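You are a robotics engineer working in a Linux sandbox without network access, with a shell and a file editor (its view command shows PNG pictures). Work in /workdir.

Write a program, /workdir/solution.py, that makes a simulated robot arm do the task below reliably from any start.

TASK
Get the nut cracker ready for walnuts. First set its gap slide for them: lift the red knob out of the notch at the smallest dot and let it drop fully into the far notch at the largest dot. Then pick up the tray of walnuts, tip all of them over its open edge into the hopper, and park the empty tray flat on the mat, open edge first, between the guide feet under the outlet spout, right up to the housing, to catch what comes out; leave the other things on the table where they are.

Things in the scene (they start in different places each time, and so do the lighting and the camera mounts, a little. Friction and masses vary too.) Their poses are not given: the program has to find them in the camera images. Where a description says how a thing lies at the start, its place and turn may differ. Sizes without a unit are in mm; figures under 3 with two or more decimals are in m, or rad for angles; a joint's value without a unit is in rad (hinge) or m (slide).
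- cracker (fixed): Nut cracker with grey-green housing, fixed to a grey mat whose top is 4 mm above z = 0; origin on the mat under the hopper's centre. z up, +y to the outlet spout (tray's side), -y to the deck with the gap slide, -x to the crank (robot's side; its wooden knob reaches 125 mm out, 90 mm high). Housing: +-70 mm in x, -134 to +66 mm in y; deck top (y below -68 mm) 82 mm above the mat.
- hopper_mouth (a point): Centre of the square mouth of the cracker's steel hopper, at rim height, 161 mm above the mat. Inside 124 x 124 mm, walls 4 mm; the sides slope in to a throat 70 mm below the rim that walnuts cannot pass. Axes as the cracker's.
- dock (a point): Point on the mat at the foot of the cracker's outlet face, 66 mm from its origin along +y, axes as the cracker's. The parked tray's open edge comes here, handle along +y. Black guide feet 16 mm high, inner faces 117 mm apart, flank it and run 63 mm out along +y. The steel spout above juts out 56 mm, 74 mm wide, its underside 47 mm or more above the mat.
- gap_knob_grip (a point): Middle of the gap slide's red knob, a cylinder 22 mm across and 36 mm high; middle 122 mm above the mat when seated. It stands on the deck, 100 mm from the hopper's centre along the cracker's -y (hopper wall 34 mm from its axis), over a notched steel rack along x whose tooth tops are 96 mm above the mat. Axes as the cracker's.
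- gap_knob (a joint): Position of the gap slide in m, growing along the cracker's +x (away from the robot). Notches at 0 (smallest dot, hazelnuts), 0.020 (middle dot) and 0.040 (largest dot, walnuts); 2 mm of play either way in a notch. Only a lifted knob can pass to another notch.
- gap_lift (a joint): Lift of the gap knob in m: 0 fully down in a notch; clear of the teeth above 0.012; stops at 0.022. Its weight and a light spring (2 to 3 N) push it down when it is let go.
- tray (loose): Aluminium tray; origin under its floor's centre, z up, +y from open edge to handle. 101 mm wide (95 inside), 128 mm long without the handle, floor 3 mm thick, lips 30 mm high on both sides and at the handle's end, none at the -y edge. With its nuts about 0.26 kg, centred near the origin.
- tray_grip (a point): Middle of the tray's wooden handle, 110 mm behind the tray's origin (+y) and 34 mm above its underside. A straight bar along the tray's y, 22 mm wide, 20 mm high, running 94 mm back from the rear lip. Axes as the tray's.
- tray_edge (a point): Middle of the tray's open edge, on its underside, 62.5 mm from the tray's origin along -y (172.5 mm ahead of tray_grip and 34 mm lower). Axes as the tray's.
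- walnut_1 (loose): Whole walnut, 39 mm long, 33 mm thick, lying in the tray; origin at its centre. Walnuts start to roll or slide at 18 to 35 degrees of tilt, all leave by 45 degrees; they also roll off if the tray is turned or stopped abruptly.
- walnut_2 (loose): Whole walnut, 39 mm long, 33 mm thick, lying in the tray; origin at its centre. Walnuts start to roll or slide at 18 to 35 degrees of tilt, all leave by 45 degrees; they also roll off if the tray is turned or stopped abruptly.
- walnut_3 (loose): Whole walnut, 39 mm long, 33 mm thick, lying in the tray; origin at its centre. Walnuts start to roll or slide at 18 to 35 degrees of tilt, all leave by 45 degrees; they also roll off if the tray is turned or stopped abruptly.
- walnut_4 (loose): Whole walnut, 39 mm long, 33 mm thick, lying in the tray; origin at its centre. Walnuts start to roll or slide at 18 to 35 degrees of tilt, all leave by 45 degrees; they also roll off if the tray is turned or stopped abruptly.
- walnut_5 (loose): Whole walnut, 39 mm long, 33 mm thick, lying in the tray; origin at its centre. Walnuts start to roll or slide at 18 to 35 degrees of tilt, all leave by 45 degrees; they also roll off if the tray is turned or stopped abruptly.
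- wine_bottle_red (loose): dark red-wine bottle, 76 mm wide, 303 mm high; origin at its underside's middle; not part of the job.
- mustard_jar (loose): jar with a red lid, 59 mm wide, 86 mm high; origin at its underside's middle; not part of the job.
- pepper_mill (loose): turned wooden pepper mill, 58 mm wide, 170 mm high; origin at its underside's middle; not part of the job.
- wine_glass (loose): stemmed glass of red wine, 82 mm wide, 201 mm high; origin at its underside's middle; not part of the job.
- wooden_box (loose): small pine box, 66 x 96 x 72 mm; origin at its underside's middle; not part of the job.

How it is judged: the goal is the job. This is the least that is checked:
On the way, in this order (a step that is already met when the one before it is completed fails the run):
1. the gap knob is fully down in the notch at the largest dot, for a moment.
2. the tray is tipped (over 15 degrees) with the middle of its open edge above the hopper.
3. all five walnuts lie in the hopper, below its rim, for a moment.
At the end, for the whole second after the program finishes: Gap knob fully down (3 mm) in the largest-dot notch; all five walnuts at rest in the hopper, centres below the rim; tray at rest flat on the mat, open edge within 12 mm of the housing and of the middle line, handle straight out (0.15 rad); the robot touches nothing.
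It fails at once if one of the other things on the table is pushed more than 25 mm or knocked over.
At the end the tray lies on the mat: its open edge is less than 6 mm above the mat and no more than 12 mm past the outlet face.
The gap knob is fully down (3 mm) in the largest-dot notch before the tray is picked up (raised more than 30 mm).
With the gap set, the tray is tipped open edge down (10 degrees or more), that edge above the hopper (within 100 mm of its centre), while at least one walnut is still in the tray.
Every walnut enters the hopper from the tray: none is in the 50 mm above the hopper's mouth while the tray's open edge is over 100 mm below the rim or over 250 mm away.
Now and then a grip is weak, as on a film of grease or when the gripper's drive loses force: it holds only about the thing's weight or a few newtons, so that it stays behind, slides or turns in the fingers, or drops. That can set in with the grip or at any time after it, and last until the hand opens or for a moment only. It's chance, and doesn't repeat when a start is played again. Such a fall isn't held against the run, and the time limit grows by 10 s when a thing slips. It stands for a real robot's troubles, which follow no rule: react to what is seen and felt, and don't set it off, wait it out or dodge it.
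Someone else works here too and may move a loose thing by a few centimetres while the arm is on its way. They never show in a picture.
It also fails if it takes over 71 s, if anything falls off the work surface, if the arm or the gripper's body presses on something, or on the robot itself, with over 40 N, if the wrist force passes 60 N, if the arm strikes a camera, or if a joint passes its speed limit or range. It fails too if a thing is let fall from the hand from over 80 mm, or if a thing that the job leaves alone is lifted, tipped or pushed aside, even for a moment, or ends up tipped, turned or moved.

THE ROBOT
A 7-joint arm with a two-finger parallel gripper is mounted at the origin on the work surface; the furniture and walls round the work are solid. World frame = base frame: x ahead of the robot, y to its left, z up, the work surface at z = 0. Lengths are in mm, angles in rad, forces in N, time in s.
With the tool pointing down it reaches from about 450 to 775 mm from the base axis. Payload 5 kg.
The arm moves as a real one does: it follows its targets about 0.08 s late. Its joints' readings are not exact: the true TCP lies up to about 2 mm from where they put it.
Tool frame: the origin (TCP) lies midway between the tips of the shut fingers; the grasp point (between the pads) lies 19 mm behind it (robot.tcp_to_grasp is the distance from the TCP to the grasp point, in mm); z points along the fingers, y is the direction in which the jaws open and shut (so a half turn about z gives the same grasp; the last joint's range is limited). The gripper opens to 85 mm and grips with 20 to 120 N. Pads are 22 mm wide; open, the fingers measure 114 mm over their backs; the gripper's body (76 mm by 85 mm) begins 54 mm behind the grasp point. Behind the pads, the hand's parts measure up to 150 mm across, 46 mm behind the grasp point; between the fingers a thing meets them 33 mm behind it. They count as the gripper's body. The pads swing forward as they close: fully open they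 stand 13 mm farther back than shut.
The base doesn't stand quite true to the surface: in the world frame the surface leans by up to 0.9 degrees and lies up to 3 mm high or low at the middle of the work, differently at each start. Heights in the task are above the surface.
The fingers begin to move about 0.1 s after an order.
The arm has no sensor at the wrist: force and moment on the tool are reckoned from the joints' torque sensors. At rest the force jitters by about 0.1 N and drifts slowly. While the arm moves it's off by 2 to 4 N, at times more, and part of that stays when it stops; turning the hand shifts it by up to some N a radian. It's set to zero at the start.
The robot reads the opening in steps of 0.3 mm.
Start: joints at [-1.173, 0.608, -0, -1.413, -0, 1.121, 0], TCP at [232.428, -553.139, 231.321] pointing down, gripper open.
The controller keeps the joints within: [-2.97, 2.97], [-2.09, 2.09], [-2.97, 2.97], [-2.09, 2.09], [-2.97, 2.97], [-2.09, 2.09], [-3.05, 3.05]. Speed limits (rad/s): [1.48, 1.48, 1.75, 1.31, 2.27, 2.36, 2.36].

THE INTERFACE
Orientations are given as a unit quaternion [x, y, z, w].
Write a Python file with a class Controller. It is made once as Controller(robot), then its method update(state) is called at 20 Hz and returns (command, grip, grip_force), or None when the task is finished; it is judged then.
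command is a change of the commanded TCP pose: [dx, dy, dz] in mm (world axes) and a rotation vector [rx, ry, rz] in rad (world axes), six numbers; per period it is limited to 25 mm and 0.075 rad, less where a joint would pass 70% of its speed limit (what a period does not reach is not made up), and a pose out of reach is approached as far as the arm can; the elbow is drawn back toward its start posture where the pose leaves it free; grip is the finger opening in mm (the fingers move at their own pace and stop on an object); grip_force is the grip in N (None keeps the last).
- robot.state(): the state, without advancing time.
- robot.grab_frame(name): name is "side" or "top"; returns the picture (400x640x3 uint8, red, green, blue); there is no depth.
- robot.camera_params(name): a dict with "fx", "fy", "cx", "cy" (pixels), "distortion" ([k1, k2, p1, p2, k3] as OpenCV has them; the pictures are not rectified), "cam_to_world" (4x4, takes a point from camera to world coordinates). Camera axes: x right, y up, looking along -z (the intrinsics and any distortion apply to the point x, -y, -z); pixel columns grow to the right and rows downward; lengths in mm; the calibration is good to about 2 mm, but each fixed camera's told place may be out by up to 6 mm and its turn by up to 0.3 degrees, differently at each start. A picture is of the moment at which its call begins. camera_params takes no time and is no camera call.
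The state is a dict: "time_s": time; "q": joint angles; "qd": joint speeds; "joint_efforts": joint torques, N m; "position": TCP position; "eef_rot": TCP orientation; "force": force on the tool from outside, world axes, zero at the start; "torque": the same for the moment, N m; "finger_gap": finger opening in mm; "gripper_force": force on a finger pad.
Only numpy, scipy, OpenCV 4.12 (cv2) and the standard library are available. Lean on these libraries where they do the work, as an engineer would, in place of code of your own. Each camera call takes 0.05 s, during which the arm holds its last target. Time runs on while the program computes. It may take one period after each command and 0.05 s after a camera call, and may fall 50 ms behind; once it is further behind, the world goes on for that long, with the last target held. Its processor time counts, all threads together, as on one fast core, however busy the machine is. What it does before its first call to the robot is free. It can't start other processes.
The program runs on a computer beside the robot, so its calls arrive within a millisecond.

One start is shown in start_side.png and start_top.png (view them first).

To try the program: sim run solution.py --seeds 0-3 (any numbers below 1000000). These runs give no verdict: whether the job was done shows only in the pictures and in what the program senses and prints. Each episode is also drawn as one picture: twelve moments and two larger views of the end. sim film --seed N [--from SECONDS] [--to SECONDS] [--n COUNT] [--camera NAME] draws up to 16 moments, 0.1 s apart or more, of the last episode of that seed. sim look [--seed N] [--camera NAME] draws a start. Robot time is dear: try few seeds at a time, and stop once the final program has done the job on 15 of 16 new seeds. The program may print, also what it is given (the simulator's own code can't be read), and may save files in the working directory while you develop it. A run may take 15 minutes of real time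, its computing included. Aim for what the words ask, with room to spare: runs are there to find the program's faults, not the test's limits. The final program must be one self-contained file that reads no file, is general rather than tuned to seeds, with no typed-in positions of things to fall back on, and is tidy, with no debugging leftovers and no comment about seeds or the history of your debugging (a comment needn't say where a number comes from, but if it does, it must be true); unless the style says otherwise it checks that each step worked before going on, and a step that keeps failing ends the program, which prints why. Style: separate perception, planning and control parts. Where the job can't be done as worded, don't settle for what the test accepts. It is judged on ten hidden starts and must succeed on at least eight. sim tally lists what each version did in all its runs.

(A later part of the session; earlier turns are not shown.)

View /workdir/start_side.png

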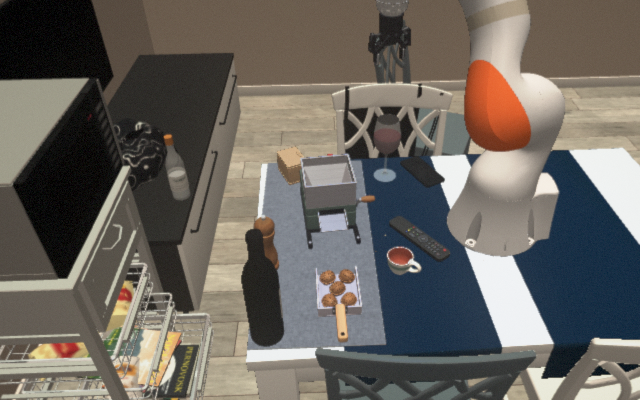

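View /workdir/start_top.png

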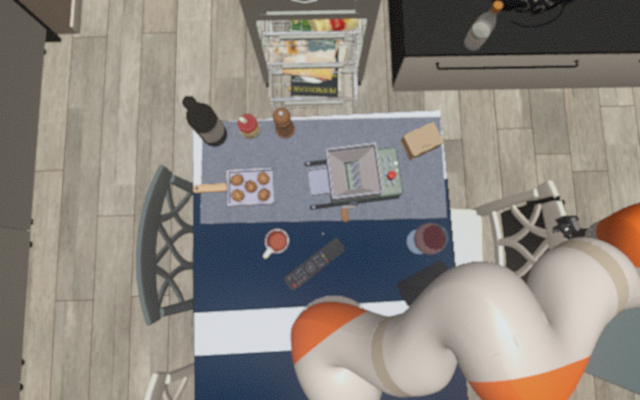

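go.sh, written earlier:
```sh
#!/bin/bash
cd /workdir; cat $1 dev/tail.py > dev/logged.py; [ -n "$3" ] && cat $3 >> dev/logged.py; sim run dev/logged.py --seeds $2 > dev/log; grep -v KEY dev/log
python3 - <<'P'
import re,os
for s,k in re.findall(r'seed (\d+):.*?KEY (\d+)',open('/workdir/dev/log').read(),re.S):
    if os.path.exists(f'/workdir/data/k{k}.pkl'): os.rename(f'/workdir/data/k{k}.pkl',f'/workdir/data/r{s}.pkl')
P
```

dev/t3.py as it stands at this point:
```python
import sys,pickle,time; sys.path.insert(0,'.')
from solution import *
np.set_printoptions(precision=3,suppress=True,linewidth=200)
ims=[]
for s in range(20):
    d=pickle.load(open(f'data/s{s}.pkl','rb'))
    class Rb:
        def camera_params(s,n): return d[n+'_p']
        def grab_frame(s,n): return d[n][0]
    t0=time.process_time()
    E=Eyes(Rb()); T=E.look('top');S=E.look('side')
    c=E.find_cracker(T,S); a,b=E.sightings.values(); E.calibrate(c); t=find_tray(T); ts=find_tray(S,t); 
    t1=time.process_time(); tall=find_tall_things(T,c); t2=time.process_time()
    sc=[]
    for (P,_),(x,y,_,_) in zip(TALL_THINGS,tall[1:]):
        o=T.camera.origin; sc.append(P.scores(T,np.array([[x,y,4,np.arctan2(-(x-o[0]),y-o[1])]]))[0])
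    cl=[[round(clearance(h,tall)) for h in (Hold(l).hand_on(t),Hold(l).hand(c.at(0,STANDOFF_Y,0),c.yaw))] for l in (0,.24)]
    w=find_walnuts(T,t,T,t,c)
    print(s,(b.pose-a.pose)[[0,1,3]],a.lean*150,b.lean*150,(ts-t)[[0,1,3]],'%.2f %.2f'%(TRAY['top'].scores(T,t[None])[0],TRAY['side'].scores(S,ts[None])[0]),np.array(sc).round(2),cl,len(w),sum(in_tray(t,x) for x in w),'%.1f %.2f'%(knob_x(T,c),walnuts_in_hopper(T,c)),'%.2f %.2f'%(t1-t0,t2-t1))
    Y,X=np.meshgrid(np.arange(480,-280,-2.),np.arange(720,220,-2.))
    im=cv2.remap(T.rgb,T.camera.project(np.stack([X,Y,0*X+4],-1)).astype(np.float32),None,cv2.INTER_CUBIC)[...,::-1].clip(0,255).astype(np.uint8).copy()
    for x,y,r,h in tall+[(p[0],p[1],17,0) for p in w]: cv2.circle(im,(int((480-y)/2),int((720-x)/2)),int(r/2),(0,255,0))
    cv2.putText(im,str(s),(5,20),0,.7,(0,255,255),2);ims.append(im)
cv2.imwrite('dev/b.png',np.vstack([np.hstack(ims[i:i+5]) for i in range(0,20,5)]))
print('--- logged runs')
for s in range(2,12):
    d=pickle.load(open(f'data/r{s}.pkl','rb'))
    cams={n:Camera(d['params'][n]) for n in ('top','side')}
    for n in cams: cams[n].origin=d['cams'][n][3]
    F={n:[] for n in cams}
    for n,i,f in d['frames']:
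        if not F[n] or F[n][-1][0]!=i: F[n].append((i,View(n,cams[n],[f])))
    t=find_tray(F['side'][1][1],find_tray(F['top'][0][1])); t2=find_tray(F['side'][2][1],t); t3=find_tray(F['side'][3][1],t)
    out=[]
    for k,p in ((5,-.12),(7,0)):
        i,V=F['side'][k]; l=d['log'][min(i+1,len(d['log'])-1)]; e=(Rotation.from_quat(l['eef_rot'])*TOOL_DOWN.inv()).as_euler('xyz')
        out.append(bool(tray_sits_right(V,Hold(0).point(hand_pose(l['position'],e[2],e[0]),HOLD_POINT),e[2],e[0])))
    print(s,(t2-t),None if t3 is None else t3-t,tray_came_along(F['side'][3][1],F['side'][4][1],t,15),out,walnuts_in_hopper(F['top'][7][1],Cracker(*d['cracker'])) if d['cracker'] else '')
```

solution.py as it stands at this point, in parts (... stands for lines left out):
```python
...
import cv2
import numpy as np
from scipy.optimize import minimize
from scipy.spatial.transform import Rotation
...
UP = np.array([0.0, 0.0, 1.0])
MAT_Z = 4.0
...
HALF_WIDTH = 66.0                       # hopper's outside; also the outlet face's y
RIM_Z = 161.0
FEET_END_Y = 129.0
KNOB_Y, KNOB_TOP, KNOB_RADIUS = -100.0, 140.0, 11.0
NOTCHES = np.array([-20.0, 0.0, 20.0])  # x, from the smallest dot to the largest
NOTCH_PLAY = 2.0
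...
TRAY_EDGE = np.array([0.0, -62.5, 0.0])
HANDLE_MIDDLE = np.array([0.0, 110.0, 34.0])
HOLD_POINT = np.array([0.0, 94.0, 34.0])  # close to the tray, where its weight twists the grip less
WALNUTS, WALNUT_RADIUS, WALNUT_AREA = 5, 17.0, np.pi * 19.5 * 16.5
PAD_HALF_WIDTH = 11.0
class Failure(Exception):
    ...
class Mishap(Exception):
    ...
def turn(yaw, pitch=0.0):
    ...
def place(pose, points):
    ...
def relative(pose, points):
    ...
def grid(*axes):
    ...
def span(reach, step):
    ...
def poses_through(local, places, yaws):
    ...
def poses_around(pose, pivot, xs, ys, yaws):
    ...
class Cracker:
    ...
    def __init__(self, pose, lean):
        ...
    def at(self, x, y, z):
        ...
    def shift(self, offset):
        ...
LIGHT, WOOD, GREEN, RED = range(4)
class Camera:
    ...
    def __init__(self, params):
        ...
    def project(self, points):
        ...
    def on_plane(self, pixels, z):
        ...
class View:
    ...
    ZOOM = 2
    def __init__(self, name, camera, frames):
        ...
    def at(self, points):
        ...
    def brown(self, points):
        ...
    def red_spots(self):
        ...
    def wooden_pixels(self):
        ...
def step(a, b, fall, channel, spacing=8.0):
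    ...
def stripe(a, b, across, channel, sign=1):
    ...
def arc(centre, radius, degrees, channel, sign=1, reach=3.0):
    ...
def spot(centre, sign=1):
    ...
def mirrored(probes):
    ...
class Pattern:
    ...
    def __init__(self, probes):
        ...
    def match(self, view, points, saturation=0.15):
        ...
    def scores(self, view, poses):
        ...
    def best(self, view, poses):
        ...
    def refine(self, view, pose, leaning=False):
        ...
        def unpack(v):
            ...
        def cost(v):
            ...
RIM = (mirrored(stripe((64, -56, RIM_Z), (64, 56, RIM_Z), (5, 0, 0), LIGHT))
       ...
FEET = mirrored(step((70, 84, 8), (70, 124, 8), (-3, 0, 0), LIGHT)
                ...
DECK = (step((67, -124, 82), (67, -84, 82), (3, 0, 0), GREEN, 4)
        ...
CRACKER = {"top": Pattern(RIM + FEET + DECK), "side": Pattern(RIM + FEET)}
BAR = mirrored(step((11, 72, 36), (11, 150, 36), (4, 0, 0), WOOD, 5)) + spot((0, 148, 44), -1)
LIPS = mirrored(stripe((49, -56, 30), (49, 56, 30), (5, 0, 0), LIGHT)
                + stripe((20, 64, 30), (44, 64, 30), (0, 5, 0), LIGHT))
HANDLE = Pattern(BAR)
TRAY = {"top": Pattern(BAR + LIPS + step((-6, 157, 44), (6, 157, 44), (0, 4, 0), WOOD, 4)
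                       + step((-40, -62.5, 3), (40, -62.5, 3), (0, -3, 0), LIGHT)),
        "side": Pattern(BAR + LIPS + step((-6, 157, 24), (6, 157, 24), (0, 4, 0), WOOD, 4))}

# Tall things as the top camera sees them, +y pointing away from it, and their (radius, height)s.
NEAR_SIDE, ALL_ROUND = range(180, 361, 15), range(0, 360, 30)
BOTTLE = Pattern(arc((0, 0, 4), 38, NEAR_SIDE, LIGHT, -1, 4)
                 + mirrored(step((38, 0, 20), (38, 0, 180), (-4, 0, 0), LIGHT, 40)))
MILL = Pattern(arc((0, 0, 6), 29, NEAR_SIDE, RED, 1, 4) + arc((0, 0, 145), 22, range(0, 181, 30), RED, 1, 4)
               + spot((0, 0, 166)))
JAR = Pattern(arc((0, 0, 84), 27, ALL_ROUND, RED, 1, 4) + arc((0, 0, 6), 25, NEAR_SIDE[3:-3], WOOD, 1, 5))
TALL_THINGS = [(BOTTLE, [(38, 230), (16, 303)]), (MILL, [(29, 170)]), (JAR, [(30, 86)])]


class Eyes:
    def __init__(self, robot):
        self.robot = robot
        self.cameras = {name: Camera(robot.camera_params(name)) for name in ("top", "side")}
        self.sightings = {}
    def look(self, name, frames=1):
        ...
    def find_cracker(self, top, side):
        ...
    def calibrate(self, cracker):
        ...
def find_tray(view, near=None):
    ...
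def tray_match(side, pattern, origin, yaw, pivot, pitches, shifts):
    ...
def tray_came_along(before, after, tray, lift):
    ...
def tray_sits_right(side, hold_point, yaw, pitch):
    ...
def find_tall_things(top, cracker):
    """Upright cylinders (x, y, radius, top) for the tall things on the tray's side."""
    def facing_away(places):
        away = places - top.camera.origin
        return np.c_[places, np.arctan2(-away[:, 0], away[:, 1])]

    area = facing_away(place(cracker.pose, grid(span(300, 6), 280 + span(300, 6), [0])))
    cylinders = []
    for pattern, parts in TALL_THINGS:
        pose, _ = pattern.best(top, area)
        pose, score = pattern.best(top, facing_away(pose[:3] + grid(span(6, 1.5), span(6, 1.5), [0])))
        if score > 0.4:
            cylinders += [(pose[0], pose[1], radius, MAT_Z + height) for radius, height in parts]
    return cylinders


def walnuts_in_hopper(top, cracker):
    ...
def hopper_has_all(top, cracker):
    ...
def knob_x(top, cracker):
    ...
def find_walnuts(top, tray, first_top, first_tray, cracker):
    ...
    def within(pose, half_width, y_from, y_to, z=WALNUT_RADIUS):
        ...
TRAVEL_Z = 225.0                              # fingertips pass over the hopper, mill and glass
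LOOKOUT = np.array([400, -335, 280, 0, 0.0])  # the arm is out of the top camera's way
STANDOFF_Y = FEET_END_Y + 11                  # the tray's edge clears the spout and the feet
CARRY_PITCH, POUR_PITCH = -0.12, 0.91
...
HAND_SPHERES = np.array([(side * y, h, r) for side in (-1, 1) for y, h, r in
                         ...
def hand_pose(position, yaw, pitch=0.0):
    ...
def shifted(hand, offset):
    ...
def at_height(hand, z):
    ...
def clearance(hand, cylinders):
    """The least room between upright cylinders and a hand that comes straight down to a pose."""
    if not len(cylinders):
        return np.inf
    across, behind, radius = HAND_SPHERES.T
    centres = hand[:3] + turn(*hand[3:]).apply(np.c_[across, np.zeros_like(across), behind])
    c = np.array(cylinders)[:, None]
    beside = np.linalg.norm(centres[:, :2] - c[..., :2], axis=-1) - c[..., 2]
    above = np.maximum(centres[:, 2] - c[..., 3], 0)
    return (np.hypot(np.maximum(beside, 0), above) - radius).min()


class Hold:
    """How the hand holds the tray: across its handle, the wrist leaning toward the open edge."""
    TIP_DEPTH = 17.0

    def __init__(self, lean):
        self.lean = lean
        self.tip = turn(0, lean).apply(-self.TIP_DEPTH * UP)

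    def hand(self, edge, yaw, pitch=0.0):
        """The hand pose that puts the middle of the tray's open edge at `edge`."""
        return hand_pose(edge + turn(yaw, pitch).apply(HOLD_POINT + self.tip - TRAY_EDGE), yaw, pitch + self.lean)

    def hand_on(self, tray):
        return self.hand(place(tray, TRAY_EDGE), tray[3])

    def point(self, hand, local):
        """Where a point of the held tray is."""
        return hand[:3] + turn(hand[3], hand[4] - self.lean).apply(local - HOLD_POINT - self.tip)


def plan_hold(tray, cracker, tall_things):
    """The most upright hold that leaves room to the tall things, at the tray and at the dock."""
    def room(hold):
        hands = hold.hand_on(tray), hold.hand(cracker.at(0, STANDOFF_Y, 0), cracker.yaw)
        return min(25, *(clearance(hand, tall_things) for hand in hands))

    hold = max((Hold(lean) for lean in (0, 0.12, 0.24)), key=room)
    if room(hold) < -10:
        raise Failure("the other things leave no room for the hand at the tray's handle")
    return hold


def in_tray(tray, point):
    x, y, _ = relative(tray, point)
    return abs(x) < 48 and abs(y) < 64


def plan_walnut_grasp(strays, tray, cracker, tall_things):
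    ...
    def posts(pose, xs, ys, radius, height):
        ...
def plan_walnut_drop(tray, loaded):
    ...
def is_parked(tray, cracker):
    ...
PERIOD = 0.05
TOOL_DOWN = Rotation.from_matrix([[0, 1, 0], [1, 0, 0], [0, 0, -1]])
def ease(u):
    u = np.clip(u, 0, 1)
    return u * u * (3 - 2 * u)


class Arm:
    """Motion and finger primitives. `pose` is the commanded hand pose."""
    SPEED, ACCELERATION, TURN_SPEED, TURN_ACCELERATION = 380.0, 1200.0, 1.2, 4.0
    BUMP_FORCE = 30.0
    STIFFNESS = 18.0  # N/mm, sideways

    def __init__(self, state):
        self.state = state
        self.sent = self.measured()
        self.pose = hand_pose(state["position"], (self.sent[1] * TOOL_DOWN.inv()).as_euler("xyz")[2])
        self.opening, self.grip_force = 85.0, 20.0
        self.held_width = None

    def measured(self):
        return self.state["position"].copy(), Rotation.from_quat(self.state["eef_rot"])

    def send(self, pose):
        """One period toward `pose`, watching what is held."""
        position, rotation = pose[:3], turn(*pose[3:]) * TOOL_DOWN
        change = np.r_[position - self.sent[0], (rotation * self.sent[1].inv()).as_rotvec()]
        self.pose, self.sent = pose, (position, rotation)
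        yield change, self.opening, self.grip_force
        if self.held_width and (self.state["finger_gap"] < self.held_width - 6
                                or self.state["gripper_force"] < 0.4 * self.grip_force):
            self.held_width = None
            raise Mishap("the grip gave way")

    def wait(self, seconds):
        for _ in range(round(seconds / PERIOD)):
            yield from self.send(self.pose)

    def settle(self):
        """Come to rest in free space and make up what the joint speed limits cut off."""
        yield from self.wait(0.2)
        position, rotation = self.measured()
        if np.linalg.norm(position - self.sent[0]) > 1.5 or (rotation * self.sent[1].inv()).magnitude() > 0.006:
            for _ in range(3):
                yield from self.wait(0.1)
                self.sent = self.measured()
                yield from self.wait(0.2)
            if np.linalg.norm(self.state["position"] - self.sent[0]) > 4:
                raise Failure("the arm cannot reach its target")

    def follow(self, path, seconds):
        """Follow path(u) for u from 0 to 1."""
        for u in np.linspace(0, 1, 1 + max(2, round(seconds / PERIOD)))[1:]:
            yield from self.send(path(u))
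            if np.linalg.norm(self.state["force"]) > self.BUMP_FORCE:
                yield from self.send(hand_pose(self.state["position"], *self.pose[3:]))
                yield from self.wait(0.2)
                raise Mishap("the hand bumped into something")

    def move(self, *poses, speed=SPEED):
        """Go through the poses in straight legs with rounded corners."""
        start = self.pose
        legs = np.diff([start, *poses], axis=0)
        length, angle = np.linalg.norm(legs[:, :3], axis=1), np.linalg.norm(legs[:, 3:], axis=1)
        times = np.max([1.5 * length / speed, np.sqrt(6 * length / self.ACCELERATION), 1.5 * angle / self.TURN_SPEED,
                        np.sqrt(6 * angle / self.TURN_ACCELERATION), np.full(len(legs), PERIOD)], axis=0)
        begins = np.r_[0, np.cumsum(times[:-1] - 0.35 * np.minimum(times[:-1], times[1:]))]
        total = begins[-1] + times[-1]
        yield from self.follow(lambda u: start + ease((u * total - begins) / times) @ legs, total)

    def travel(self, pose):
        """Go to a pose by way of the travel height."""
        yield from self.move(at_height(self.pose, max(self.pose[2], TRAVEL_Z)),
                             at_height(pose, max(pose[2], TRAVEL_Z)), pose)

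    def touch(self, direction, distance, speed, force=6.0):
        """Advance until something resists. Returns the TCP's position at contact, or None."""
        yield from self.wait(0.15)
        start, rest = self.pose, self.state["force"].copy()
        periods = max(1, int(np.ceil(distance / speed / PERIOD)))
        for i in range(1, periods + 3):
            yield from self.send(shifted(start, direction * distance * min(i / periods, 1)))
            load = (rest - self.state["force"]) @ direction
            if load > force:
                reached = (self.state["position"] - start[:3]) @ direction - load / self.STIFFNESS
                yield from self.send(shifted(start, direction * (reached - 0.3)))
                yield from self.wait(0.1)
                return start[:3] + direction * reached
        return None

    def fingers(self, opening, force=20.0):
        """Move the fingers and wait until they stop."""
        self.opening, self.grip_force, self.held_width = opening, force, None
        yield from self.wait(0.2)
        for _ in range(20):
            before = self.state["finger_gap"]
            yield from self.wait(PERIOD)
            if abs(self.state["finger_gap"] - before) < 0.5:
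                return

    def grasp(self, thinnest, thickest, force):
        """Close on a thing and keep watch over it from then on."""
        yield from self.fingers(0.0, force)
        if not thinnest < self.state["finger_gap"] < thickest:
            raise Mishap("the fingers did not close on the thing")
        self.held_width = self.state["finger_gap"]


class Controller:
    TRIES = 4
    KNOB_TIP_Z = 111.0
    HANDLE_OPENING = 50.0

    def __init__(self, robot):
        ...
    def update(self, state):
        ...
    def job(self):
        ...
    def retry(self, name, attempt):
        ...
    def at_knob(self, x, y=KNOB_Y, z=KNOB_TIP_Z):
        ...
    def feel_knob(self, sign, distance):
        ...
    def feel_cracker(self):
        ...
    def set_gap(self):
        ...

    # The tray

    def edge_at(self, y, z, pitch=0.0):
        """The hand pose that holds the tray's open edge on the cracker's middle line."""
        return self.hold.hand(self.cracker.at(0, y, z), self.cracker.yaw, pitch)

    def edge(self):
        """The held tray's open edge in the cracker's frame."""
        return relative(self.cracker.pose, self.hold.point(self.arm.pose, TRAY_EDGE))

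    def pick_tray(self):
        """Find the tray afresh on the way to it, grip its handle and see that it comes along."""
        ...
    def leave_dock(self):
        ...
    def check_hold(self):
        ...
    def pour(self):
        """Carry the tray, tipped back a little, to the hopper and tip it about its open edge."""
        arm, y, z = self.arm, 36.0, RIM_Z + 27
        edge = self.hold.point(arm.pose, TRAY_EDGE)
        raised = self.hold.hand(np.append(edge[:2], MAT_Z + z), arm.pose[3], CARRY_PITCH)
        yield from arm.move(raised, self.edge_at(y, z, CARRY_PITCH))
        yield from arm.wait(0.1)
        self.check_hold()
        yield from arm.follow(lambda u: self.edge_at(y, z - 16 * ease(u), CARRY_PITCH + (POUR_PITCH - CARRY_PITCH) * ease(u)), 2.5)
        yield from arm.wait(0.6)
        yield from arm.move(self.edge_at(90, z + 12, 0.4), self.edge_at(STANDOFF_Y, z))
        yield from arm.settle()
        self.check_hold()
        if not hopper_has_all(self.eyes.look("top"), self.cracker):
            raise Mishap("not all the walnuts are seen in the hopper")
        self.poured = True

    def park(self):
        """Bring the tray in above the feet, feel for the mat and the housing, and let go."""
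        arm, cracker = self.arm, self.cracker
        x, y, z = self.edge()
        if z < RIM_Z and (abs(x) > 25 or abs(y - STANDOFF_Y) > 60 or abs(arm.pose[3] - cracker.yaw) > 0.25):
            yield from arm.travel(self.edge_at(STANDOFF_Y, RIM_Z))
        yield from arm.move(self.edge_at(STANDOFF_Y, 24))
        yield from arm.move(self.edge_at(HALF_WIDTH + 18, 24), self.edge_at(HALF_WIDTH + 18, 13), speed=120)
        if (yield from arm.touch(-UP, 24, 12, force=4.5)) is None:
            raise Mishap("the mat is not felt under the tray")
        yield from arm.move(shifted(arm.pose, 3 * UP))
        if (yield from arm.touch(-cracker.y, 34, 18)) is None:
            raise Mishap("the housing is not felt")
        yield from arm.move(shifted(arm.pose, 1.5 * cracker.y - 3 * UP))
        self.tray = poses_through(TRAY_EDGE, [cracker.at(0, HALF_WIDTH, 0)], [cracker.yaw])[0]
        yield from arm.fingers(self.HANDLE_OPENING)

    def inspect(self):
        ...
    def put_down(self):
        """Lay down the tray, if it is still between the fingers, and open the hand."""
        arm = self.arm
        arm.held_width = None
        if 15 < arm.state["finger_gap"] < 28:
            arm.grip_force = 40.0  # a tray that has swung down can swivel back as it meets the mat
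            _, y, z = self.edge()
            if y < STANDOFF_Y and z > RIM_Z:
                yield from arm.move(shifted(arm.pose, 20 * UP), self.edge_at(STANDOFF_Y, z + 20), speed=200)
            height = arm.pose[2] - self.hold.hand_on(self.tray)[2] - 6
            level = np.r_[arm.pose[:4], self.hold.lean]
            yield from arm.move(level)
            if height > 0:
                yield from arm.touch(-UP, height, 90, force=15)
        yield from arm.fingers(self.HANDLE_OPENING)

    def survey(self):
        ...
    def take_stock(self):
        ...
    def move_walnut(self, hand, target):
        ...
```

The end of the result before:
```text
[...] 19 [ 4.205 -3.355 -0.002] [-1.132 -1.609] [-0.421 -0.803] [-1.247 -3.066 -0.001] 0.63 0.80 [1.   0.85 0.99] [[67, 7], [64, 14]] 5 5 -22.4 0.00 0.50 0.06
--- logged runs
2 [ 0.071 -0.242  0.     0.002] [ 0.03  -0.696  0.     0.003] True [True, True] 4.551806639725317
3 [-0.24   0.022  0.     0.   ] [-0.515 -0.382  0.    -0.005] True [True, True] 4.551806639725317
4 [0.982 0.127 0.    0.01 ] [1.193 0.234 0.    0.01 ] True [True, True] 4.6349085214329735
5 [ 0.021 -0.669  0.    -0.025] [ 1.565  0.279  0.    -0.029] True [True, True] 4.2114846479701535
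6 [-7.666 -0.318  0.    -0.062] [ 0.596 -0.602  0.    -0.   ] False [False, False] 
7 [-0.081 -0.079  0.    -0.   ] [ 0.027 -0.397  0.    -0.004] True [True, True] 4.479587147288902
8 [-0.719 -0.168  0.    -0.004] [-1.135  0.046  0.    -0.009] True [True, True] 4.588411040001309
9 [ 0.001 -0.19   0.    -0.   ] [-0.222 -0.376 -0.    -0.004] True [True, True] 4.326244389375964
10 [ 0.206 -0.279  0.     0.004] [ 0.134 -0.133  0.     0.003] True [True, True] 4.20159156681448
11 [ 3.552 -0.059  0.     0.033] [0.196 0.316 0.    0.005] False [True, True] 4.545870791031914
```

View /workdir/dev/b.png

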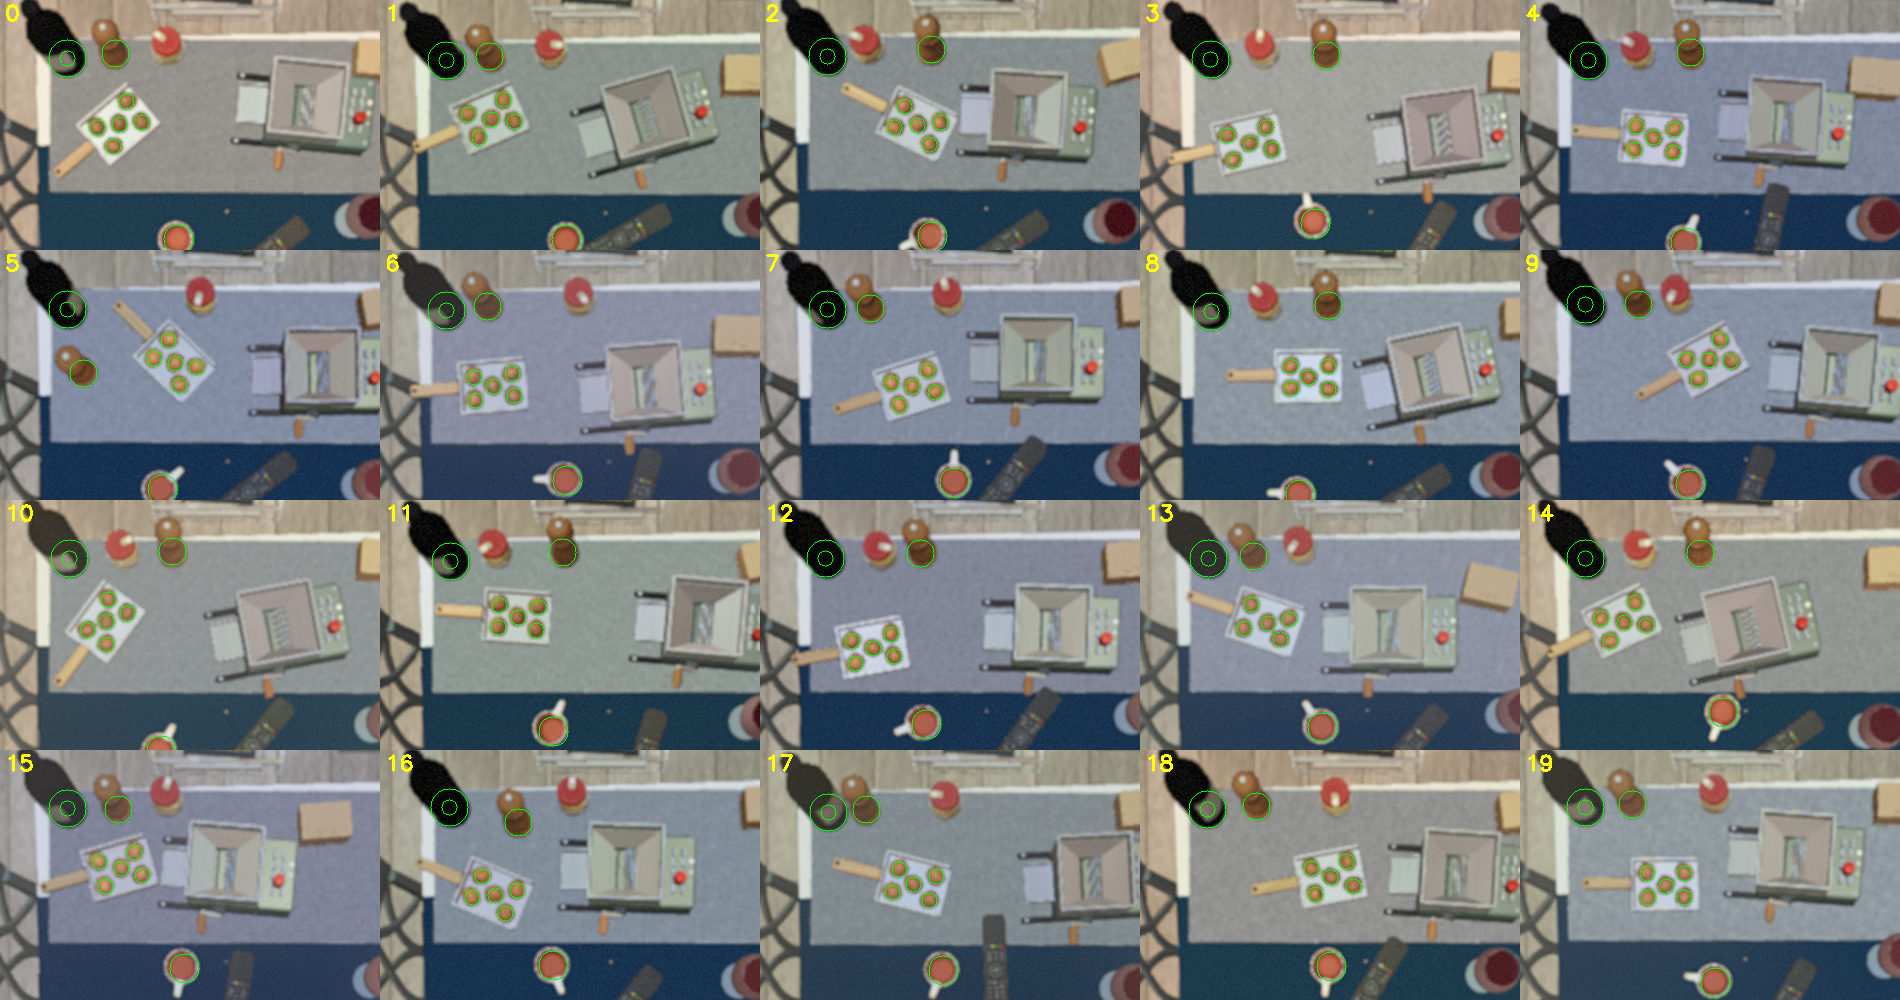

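```bash
cd /workdir; python3 - <<'E'
t=open('solution.py').read()
def rep(a,b):
    global t
    assert t.count(a)==1,a
    t=t.replace(a,b)
rep('''# Tall things as the top camera sees them, +y pointing away from it, and their (radius, height)s.
''','''# Tall things as the top camera sees them, +y pointing away from it.
''')
rep('''TALL_THINGS = [(BOTTLE, [(38, 230), (16, 303)]), (MILL, [(29, 170)]), (JAR, [(30, 86)])]
''','''# Pattern, how many to look for (a cup of tea looks like the jar), (radius, height) of the parts.
TALL_THINGS = [(BOTTLE, 1, [(38, 230), (16, 303)]), (MILL, 1, [(29, 170)]), (JAR, 2, [(30, 86)])]
''')
a=t.index("    for pattern, parts in TALL"); b=t.index("    return cylinders")
t=t[:a]+'''    for pattern, count, parts in TALL_THINGS:
        scores = pattern.scores(top, area)
        for _ in range(count):
            peak = area[scores.argmax(), :3]
            scores[np.linalg.norm(area[:, :3] - peak, axis=1) < 50] = -1
            pose, score = pattern.best(top, facing_away(peak + grid(span(6, 1.5), span(6, 1.5), [0])))
            if score > 0.6:
                cylinders += [(pose[0], pose[1], radius, MAT_Z + height) for radius, height in parts]
'''+t[b:]
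rep('''    """How the hand holds the tray: across its handle, the wrist leaning toward the open edge."""
    TIP_DEPTH = 17.0

    def __init__(self, lean):
        self.lean = lean
''','''    """How the hand holds the tray: across its handle, the wrist leaning toward the open edge.

    `swing` is the yaw, relative to the cracker, with which the tray comes down before the dock.
    """
    TIP_DEPTH = 17.0

    def __init__(self, lean, swing):
        self.lean, self.swing = lean, swing
''')
rep('''    def point(self, hand, local):''','''    def hand_at_standoff(self, cracker, z):
        return self.hand(cracker.at(0, STANDOFF_Y, z), cracker.yaw + self.swing)

    def point(self, hand, local):''')
a=t.index('    """The most upright hold'); b=t.index("def in_tray")
t=t[:a]+'''    """The plainest hold that leaves room to the tall things, at the tray and on the way to the dock."""
    def rooms(hold):
        standoff = hold.hand_at_standoff(cracker, 0)
        docked = hold.hand(cracker.at(0, HALF_WIDTH, 0), cracker.yaw)
        hands = hold.hand_on(tray), standoff, (standoff + docked) / 2, docked
        return sorted(min(25, round(clearance(hand, tall_things))) for hand in hands)

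    hold = max((Hold(lean, swing) for lean in (0, 0.12, 0.24) for swing in (0, 0.1, -0.1, 0.2, -0.2)), key=rooms)
    if rooms(hold)[0] < -10:
        raise Failure("the other things leave no room for the hand at the tray's handle")
    return hold


'''+t[b:]
rep('round(clearance(hand, tall_things))','np.round(clearance(hand, tall_things))')
rep("self.edge_at(90, z + 12, 0.4), self.edge_at(STANDOFF_Y, z))","self.edge_at(90, z + 12, 0.4), self.standoff(z))")
rep("arm.travel(self.edge_at(STANDOFF_Y, RIM_Z))","arm.travel(self.standoff(RIM_Z))")
rep("arm.move(self.edge_at(STANDOFF_Y, 24))","arm.move(self.standoff(24))")
rep("self.edge_at(STANDOFF_Y, z + 20)","self.standoff(z + 20)")
rep('''    def edge(self):''','''    def standoff(self, z):
        return self.hold.hand_at_standoff(self.cracker, z)

    def edge(self):''')
open('solution.py','w').write(t)
t=open('dev/t3.py').read()
a=t.index("    sc=[]");b=t.index("    w=find_w")
t=t[:a]+"    sc=[len(tall)];h=plan_hold(t,c,tall);cl=[h.lean,h.swing,round(clearance(h.hand_on(t),tall)),round(clearance(h.hand_at_standoff(c,0),tall)),round(clearance(h.hand(c.at(0,66,0),c.yaw),tall))]\n"+t[b:t.index("print('--- log")]
open('dev/t3.py','w').write(t)
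E
python3 dev/t3.py | cut -c1-3,88-; dev/go.sh solution.py 16-19
```

View /workdir/dev/b.png

```text
0 [ [5] [0.24, 0.2, 80, 34, 27] 5 5 -21.5 0.00 0.48 0.06
1 [90 [5] [0, 0, 52, 104, 74] 5 5 -21.5 0.00 0.51 0.06
2 [ [5] [0.12, 0, 25, 30, 43] 5 5 -22.5 0.00 0.54 0.06
3 [88 [5] [0, 0, 86, 39, 38] 5 5 -23.4 0.00 0.54 0.07
4 [77 [5] [0, 0, 51, 26, 50] 5 5 -22.1 0.00 0.53 0.06
5 [] [0, 0, 34, 78, 53] 5 5 -20.7 0.00 0.55 0.06
6 [84 [5] [0, 0, 54, 102, 75] 5 5 -18.9 0.00 0.54 0.07
7 [90 [5] [0, 0.1, 93, 38, 47] 5 5 -22.1 0.00 0.58 0.07
8 [74 [5] [0, 0, 40, 66, 81] 5 5 -20.1 0.00 0.51 0.07
9 [ [5] [0, 0, 70, 33, 72] 5 5 -21.0 0.00 0.57 0.07
10  [5] [0, 0, 108, 86, 87] 5 5 -22.9 0.00 0.50 0.06
11 1 [5] [0.24, 0, 24, 39, 60] 5 5 -22.0 0.00 0.54 0.07
12 .88 [5] [0, 0, 89, 54, 66] 5 5 -22.5 0.00 0.53 0.07
13 2 0.90 [5] [0.24, 0, 20, 68, 77] 5 5 -20.1 0.00 0.54 0.07
14 0 [5] [0, 0, 68, 117, 113] 5 5 -20.2 0.00 0.55 0.06
15 0 [5] [0.24, 0.1, 39, 27, 21] 5 5 -22.1 0.00 0.51 0.05
16 8 [5] [0, 0.1, 37, 50, 5] 5 5 -20.9 0.00 0.52 0.08
17 4 0.89 [5] [0, 0, 33, 55, 73] 5 5 -21.3 0.00 0.52 0.06
18 .91 [5] [0, 0, 73, 59, 44] 5 5 -21.6 0.00 0.52 0.06
19 .80 [5] [0, 0.2, 67, 34, 43] 5 5 -22.4 0.00 0.51 0.06
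seed 16: stopped at 0.20 s: the program stopped with an error, or used up its computing time (0.2 s)
  peaks (forces smoothed over 0.04 s; joint_speed as a share of its limit): {'wrist_N': 0.02, 'joint_speed': 0.0}
  printed:
    Traceback (most recent call last):
      File "/workdir/dev/logged.py", line 911, in update
        s._r.log.append(dict(st,cp=s.arm.p.copy(),tag=getattr(s,'tag','') or '/'.join(names[1:])))
                                   ^^^^^^^
    AttributeError: 'Arm' object has no attribute 'p'
seed 17: stopped at 0.20 s: the program stopped with an error, or used up its computing time (0.2 s)
  peaks (forces smoothed over 0.04 s; joint_speed as a share of its limit): {'wrist_N': 0.02, 'joint_speed': 0.0}
  printed:
    Traceback (most recent call last):
      File "/workdir/dev/logged.py", line 911, in update
        s._r.log.append(dict(st,cp=s.arm.p.copy(),tag=getattr(s,'tag','') or '/'.join(names[1:])))
                                   ^^^^^^^
    AttributeError: 'Arm' object has no attribute 'p'
seed 18: stopped at 0.20 s: the program stopped with an error, or used up its computing time (0.2 s)
  peaks (forces smoothed over 0.04 s; joint_speed as a share of its limit): {'wrist_N': 0.03, 'joint_speed': 0.0}
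  printed:
    Traceback (most recent call last):
      File "/workdir/dev/logged.py", line 911, in update
        s._r.log.append(dict(st,cp=s.arm.p.copy(),tag=getattr(s,'tag','') or '/'.join(names[1:])))
                                   ^^^^^^^
    AttributeError: 'Arm' object has no attribute 'p'
seed 19: stopped at 0.20 s: the program stopped with an error, or used up its computing time (0.2 s)
  peaks (forces smoothed over 0.04 s; joint_speed as a share of its limit): {'wrist_N': 0.02, 'joint_speed': 0.0}
  printed:
    Traceback (most recent call last):
      File "/workdir/dev/logged.py", line 911, in update
        s._r.log.append(dict(st,cp=s.arm.p.copy(),tag=getattr(s,'tag','') or '/'.join(names[1:])))
                                   ^^^^^^^
    AttributeError: 'Arm' object has no attribute 'p'
4 run
```

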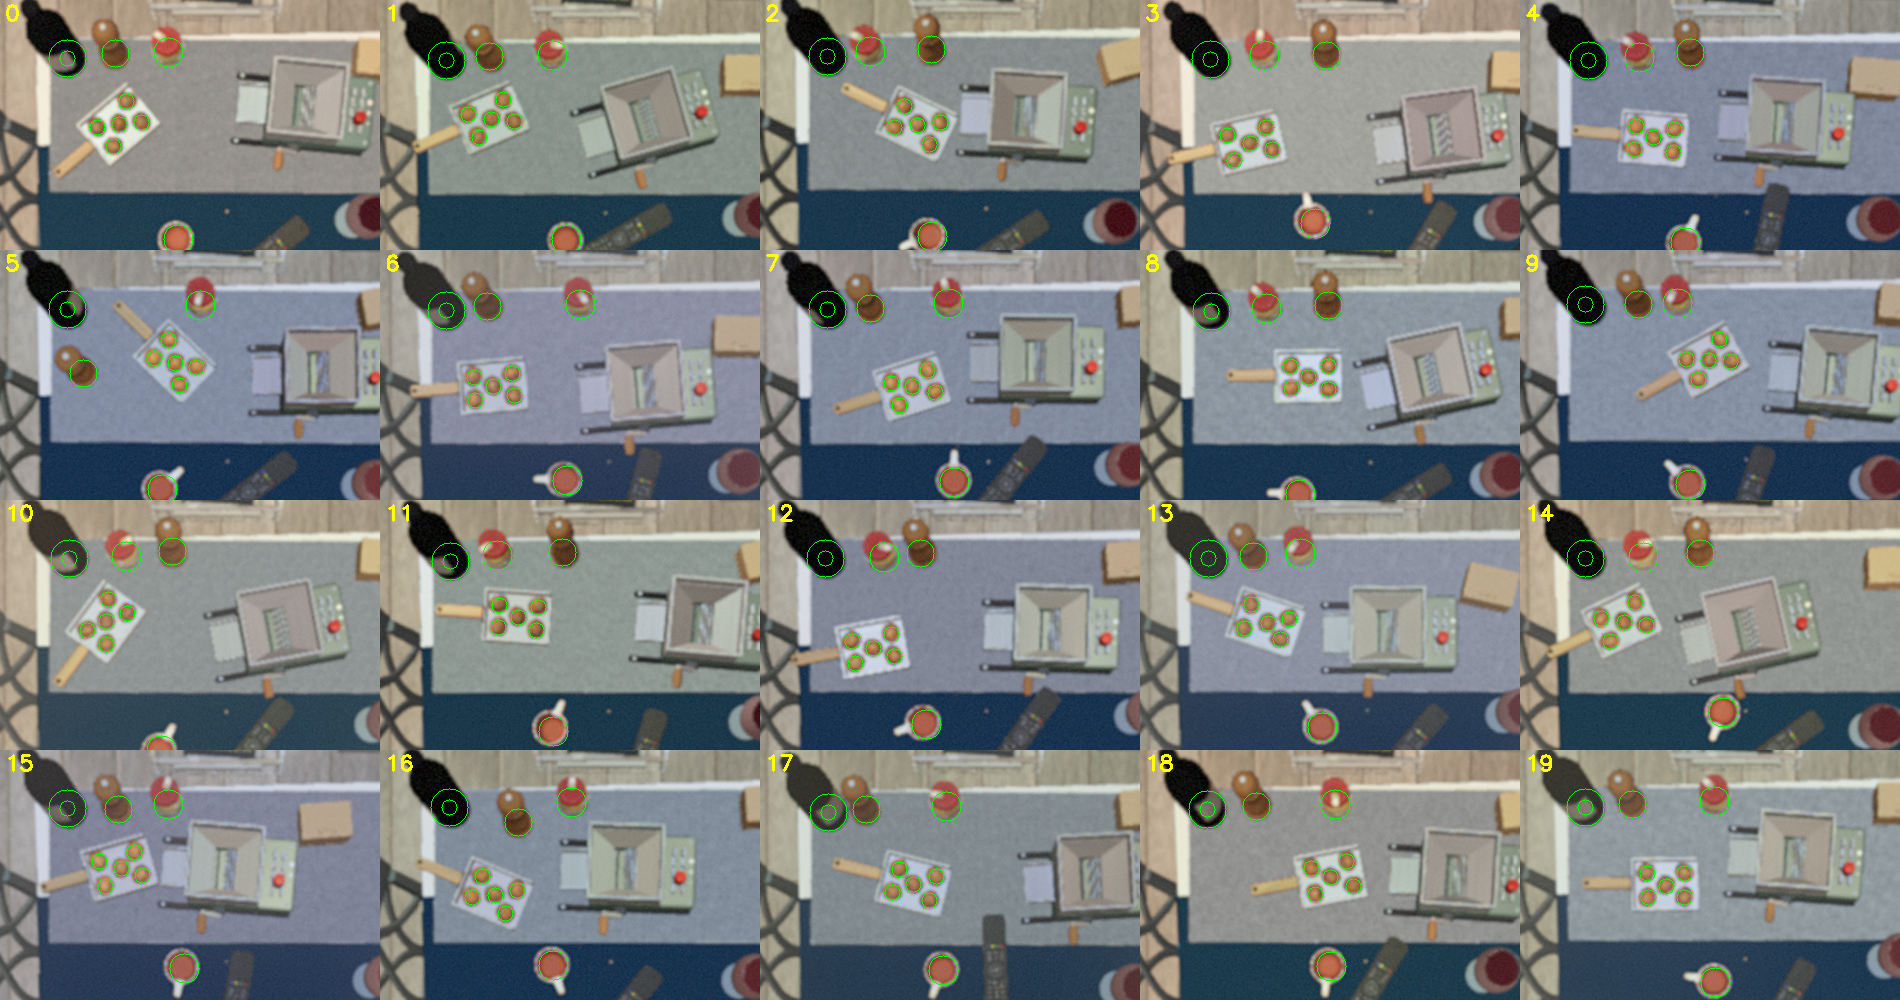

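```bash
cd /workdir; sed -i 's/s.arm.p.copy()/s.arm.pose.copy()/' dev/tail.py; python3 - <<'E'
t=open('solution.py').read()
t=t.replace("""[cracker.yaw])[0]
        yield from arm.fingers(self.HANDLE_OPENING)""","""[cracker.yaw])[0]
        yield from arm.fingers(self.RELEASE_OPENING)""").replace("    HANDLE_OPENING = 50.0\n","    HANDLE_OPENING, RELEASE_OPENING = 50.0, 36.0\n")
open('solution.py','w').write(t)
E
cat >> dev/tail.py <<'E'
_parked=is_parked
def is_parked(t,c):
    print('parked',(relative(c.pose,place(t,TRAY_EDGE))-[0,66,0]).round(1)[:2],round(t[3]-c.yaw,3)); return _parked(t,c)
_wih=walnuts_in_hopper
def walnuts_in_hopper(t,c):
    v=_wih(t,c); print('hopper %.2f'%v); return v
_tm=tray_match
def tray_match(*a):
    v=_tm(*a); print('m%.2f'%v,end=' '); return v
_kx=knob_x
def knob_x(*a):
    v=_kx(*a); print('knob',v if v is None else round(v,1)); return v
E
cat > dev/ends.py <<'E'
import cv2,glob,numpy as np,sys,os
ims=[]
for s in range(int(sys.argv[1]),int(sys.argv[2])+1):
    i=cv2.imread(max(glob.glob(f'/workdir/pics/film_*_{s}.png'),key=os.path.getmtime))[675:]
    im=np.hstack([i[100:360,170:450],i[130:390,780:990]]); cv2.putText(im,str(s),(5,250),0,.8,(0,255,255),2); ims.append(im)
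k=4 if len(ims)>4 else 2
while len(ims)%k: ims.append(0*ims[0])
o=np.vstack([np.hstack(ims[i:i+k]) for i in range(0,len(ims),k)])
cv2.imwrite('/workdir/dev/a.png',o if k==4 else cv2.resize(o,None,fx=1.6,fy=1.6,interpolation=cv2.INTER_CUBIC))
E
dev/go.sh solution.py 16-19; python3 dev/ends.py 16 19
```

View /workdir/dev/a.png

```text
seed 16: ran (33.02 s, 0.52 s of it while the program computed)
  peaks (forces smoothed over 0.04 s; joint_speed as a share of its limit): {'wrist_N': 20.15, 'joint_speed': 0.65}
  printed:
    m0.62 m0.48 m0.97 m0.81 m0.97 m0.78 hopper 4.23
    parked [-1.2  3.2] -0.006
    knob 17.1
    Done: the gap is set, the walnuts are in the hopper and the tray is parked.
seed 17: ran (33.1 s, 0.45 s of it while the program computed)
  peaks (forces smoothed over 0.04 s; joint_speed as a share of its limit): {'wrist_N': 20.75, 'joint_speed': 0.58}
  printed:
    m0.52 m0.41 m0.96 m0.76 m0.98 m0.77 hopper 4.46
    parked [ 2.5 -4.9] 0.003
    knob 16.3
    Done: the gap is set, the walnuts are in the hopper and the tray is parked.
seed 18: ran (32.57 s, 0.47 s of it while the program computed)
  peaks (forces smoothed over 0.04 s; joint_speed as a share of its limit): {'wrist_N': 17.66, 'joint_speed': 0.59}
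  printed:
    m0.47 m0.43 m0.98 m0.79 m0.98 m0.77 hopper 4.32
    parked [-0.7  1.7] -0.007
    knob 15.7
    Done: the gap is set, the walnuts are in the hopper and the tray is parked.
seed 19: ran (32.41 s, 0.36 s of it while the program computed)
  peaks (forces smoothed over 0.04 s; joint_speed as a share of its limit): {'wrist_N': 14.89, 'joint_speed': 0.63}
  printed:
    m0.52 m0.48 m0.97 m0.83 m0.98 m0.79 hopper 4.55
    parked [-0.7  0.2] -0.008
    knob 16.1
    Done: the gap is set, the walnuts are in the hopper and the tray is parked.
seed 16 drawn, picture: /workdir/pics/film_43_16.png
seed 17 drawn, picture: /workdir/pics/film_43_17.png
seed 18 drawn, picture: /workdir/pics/film_43_18.png
seed 19 drawn, picture: /workdir/pics/film_43_19.png
4 run
```

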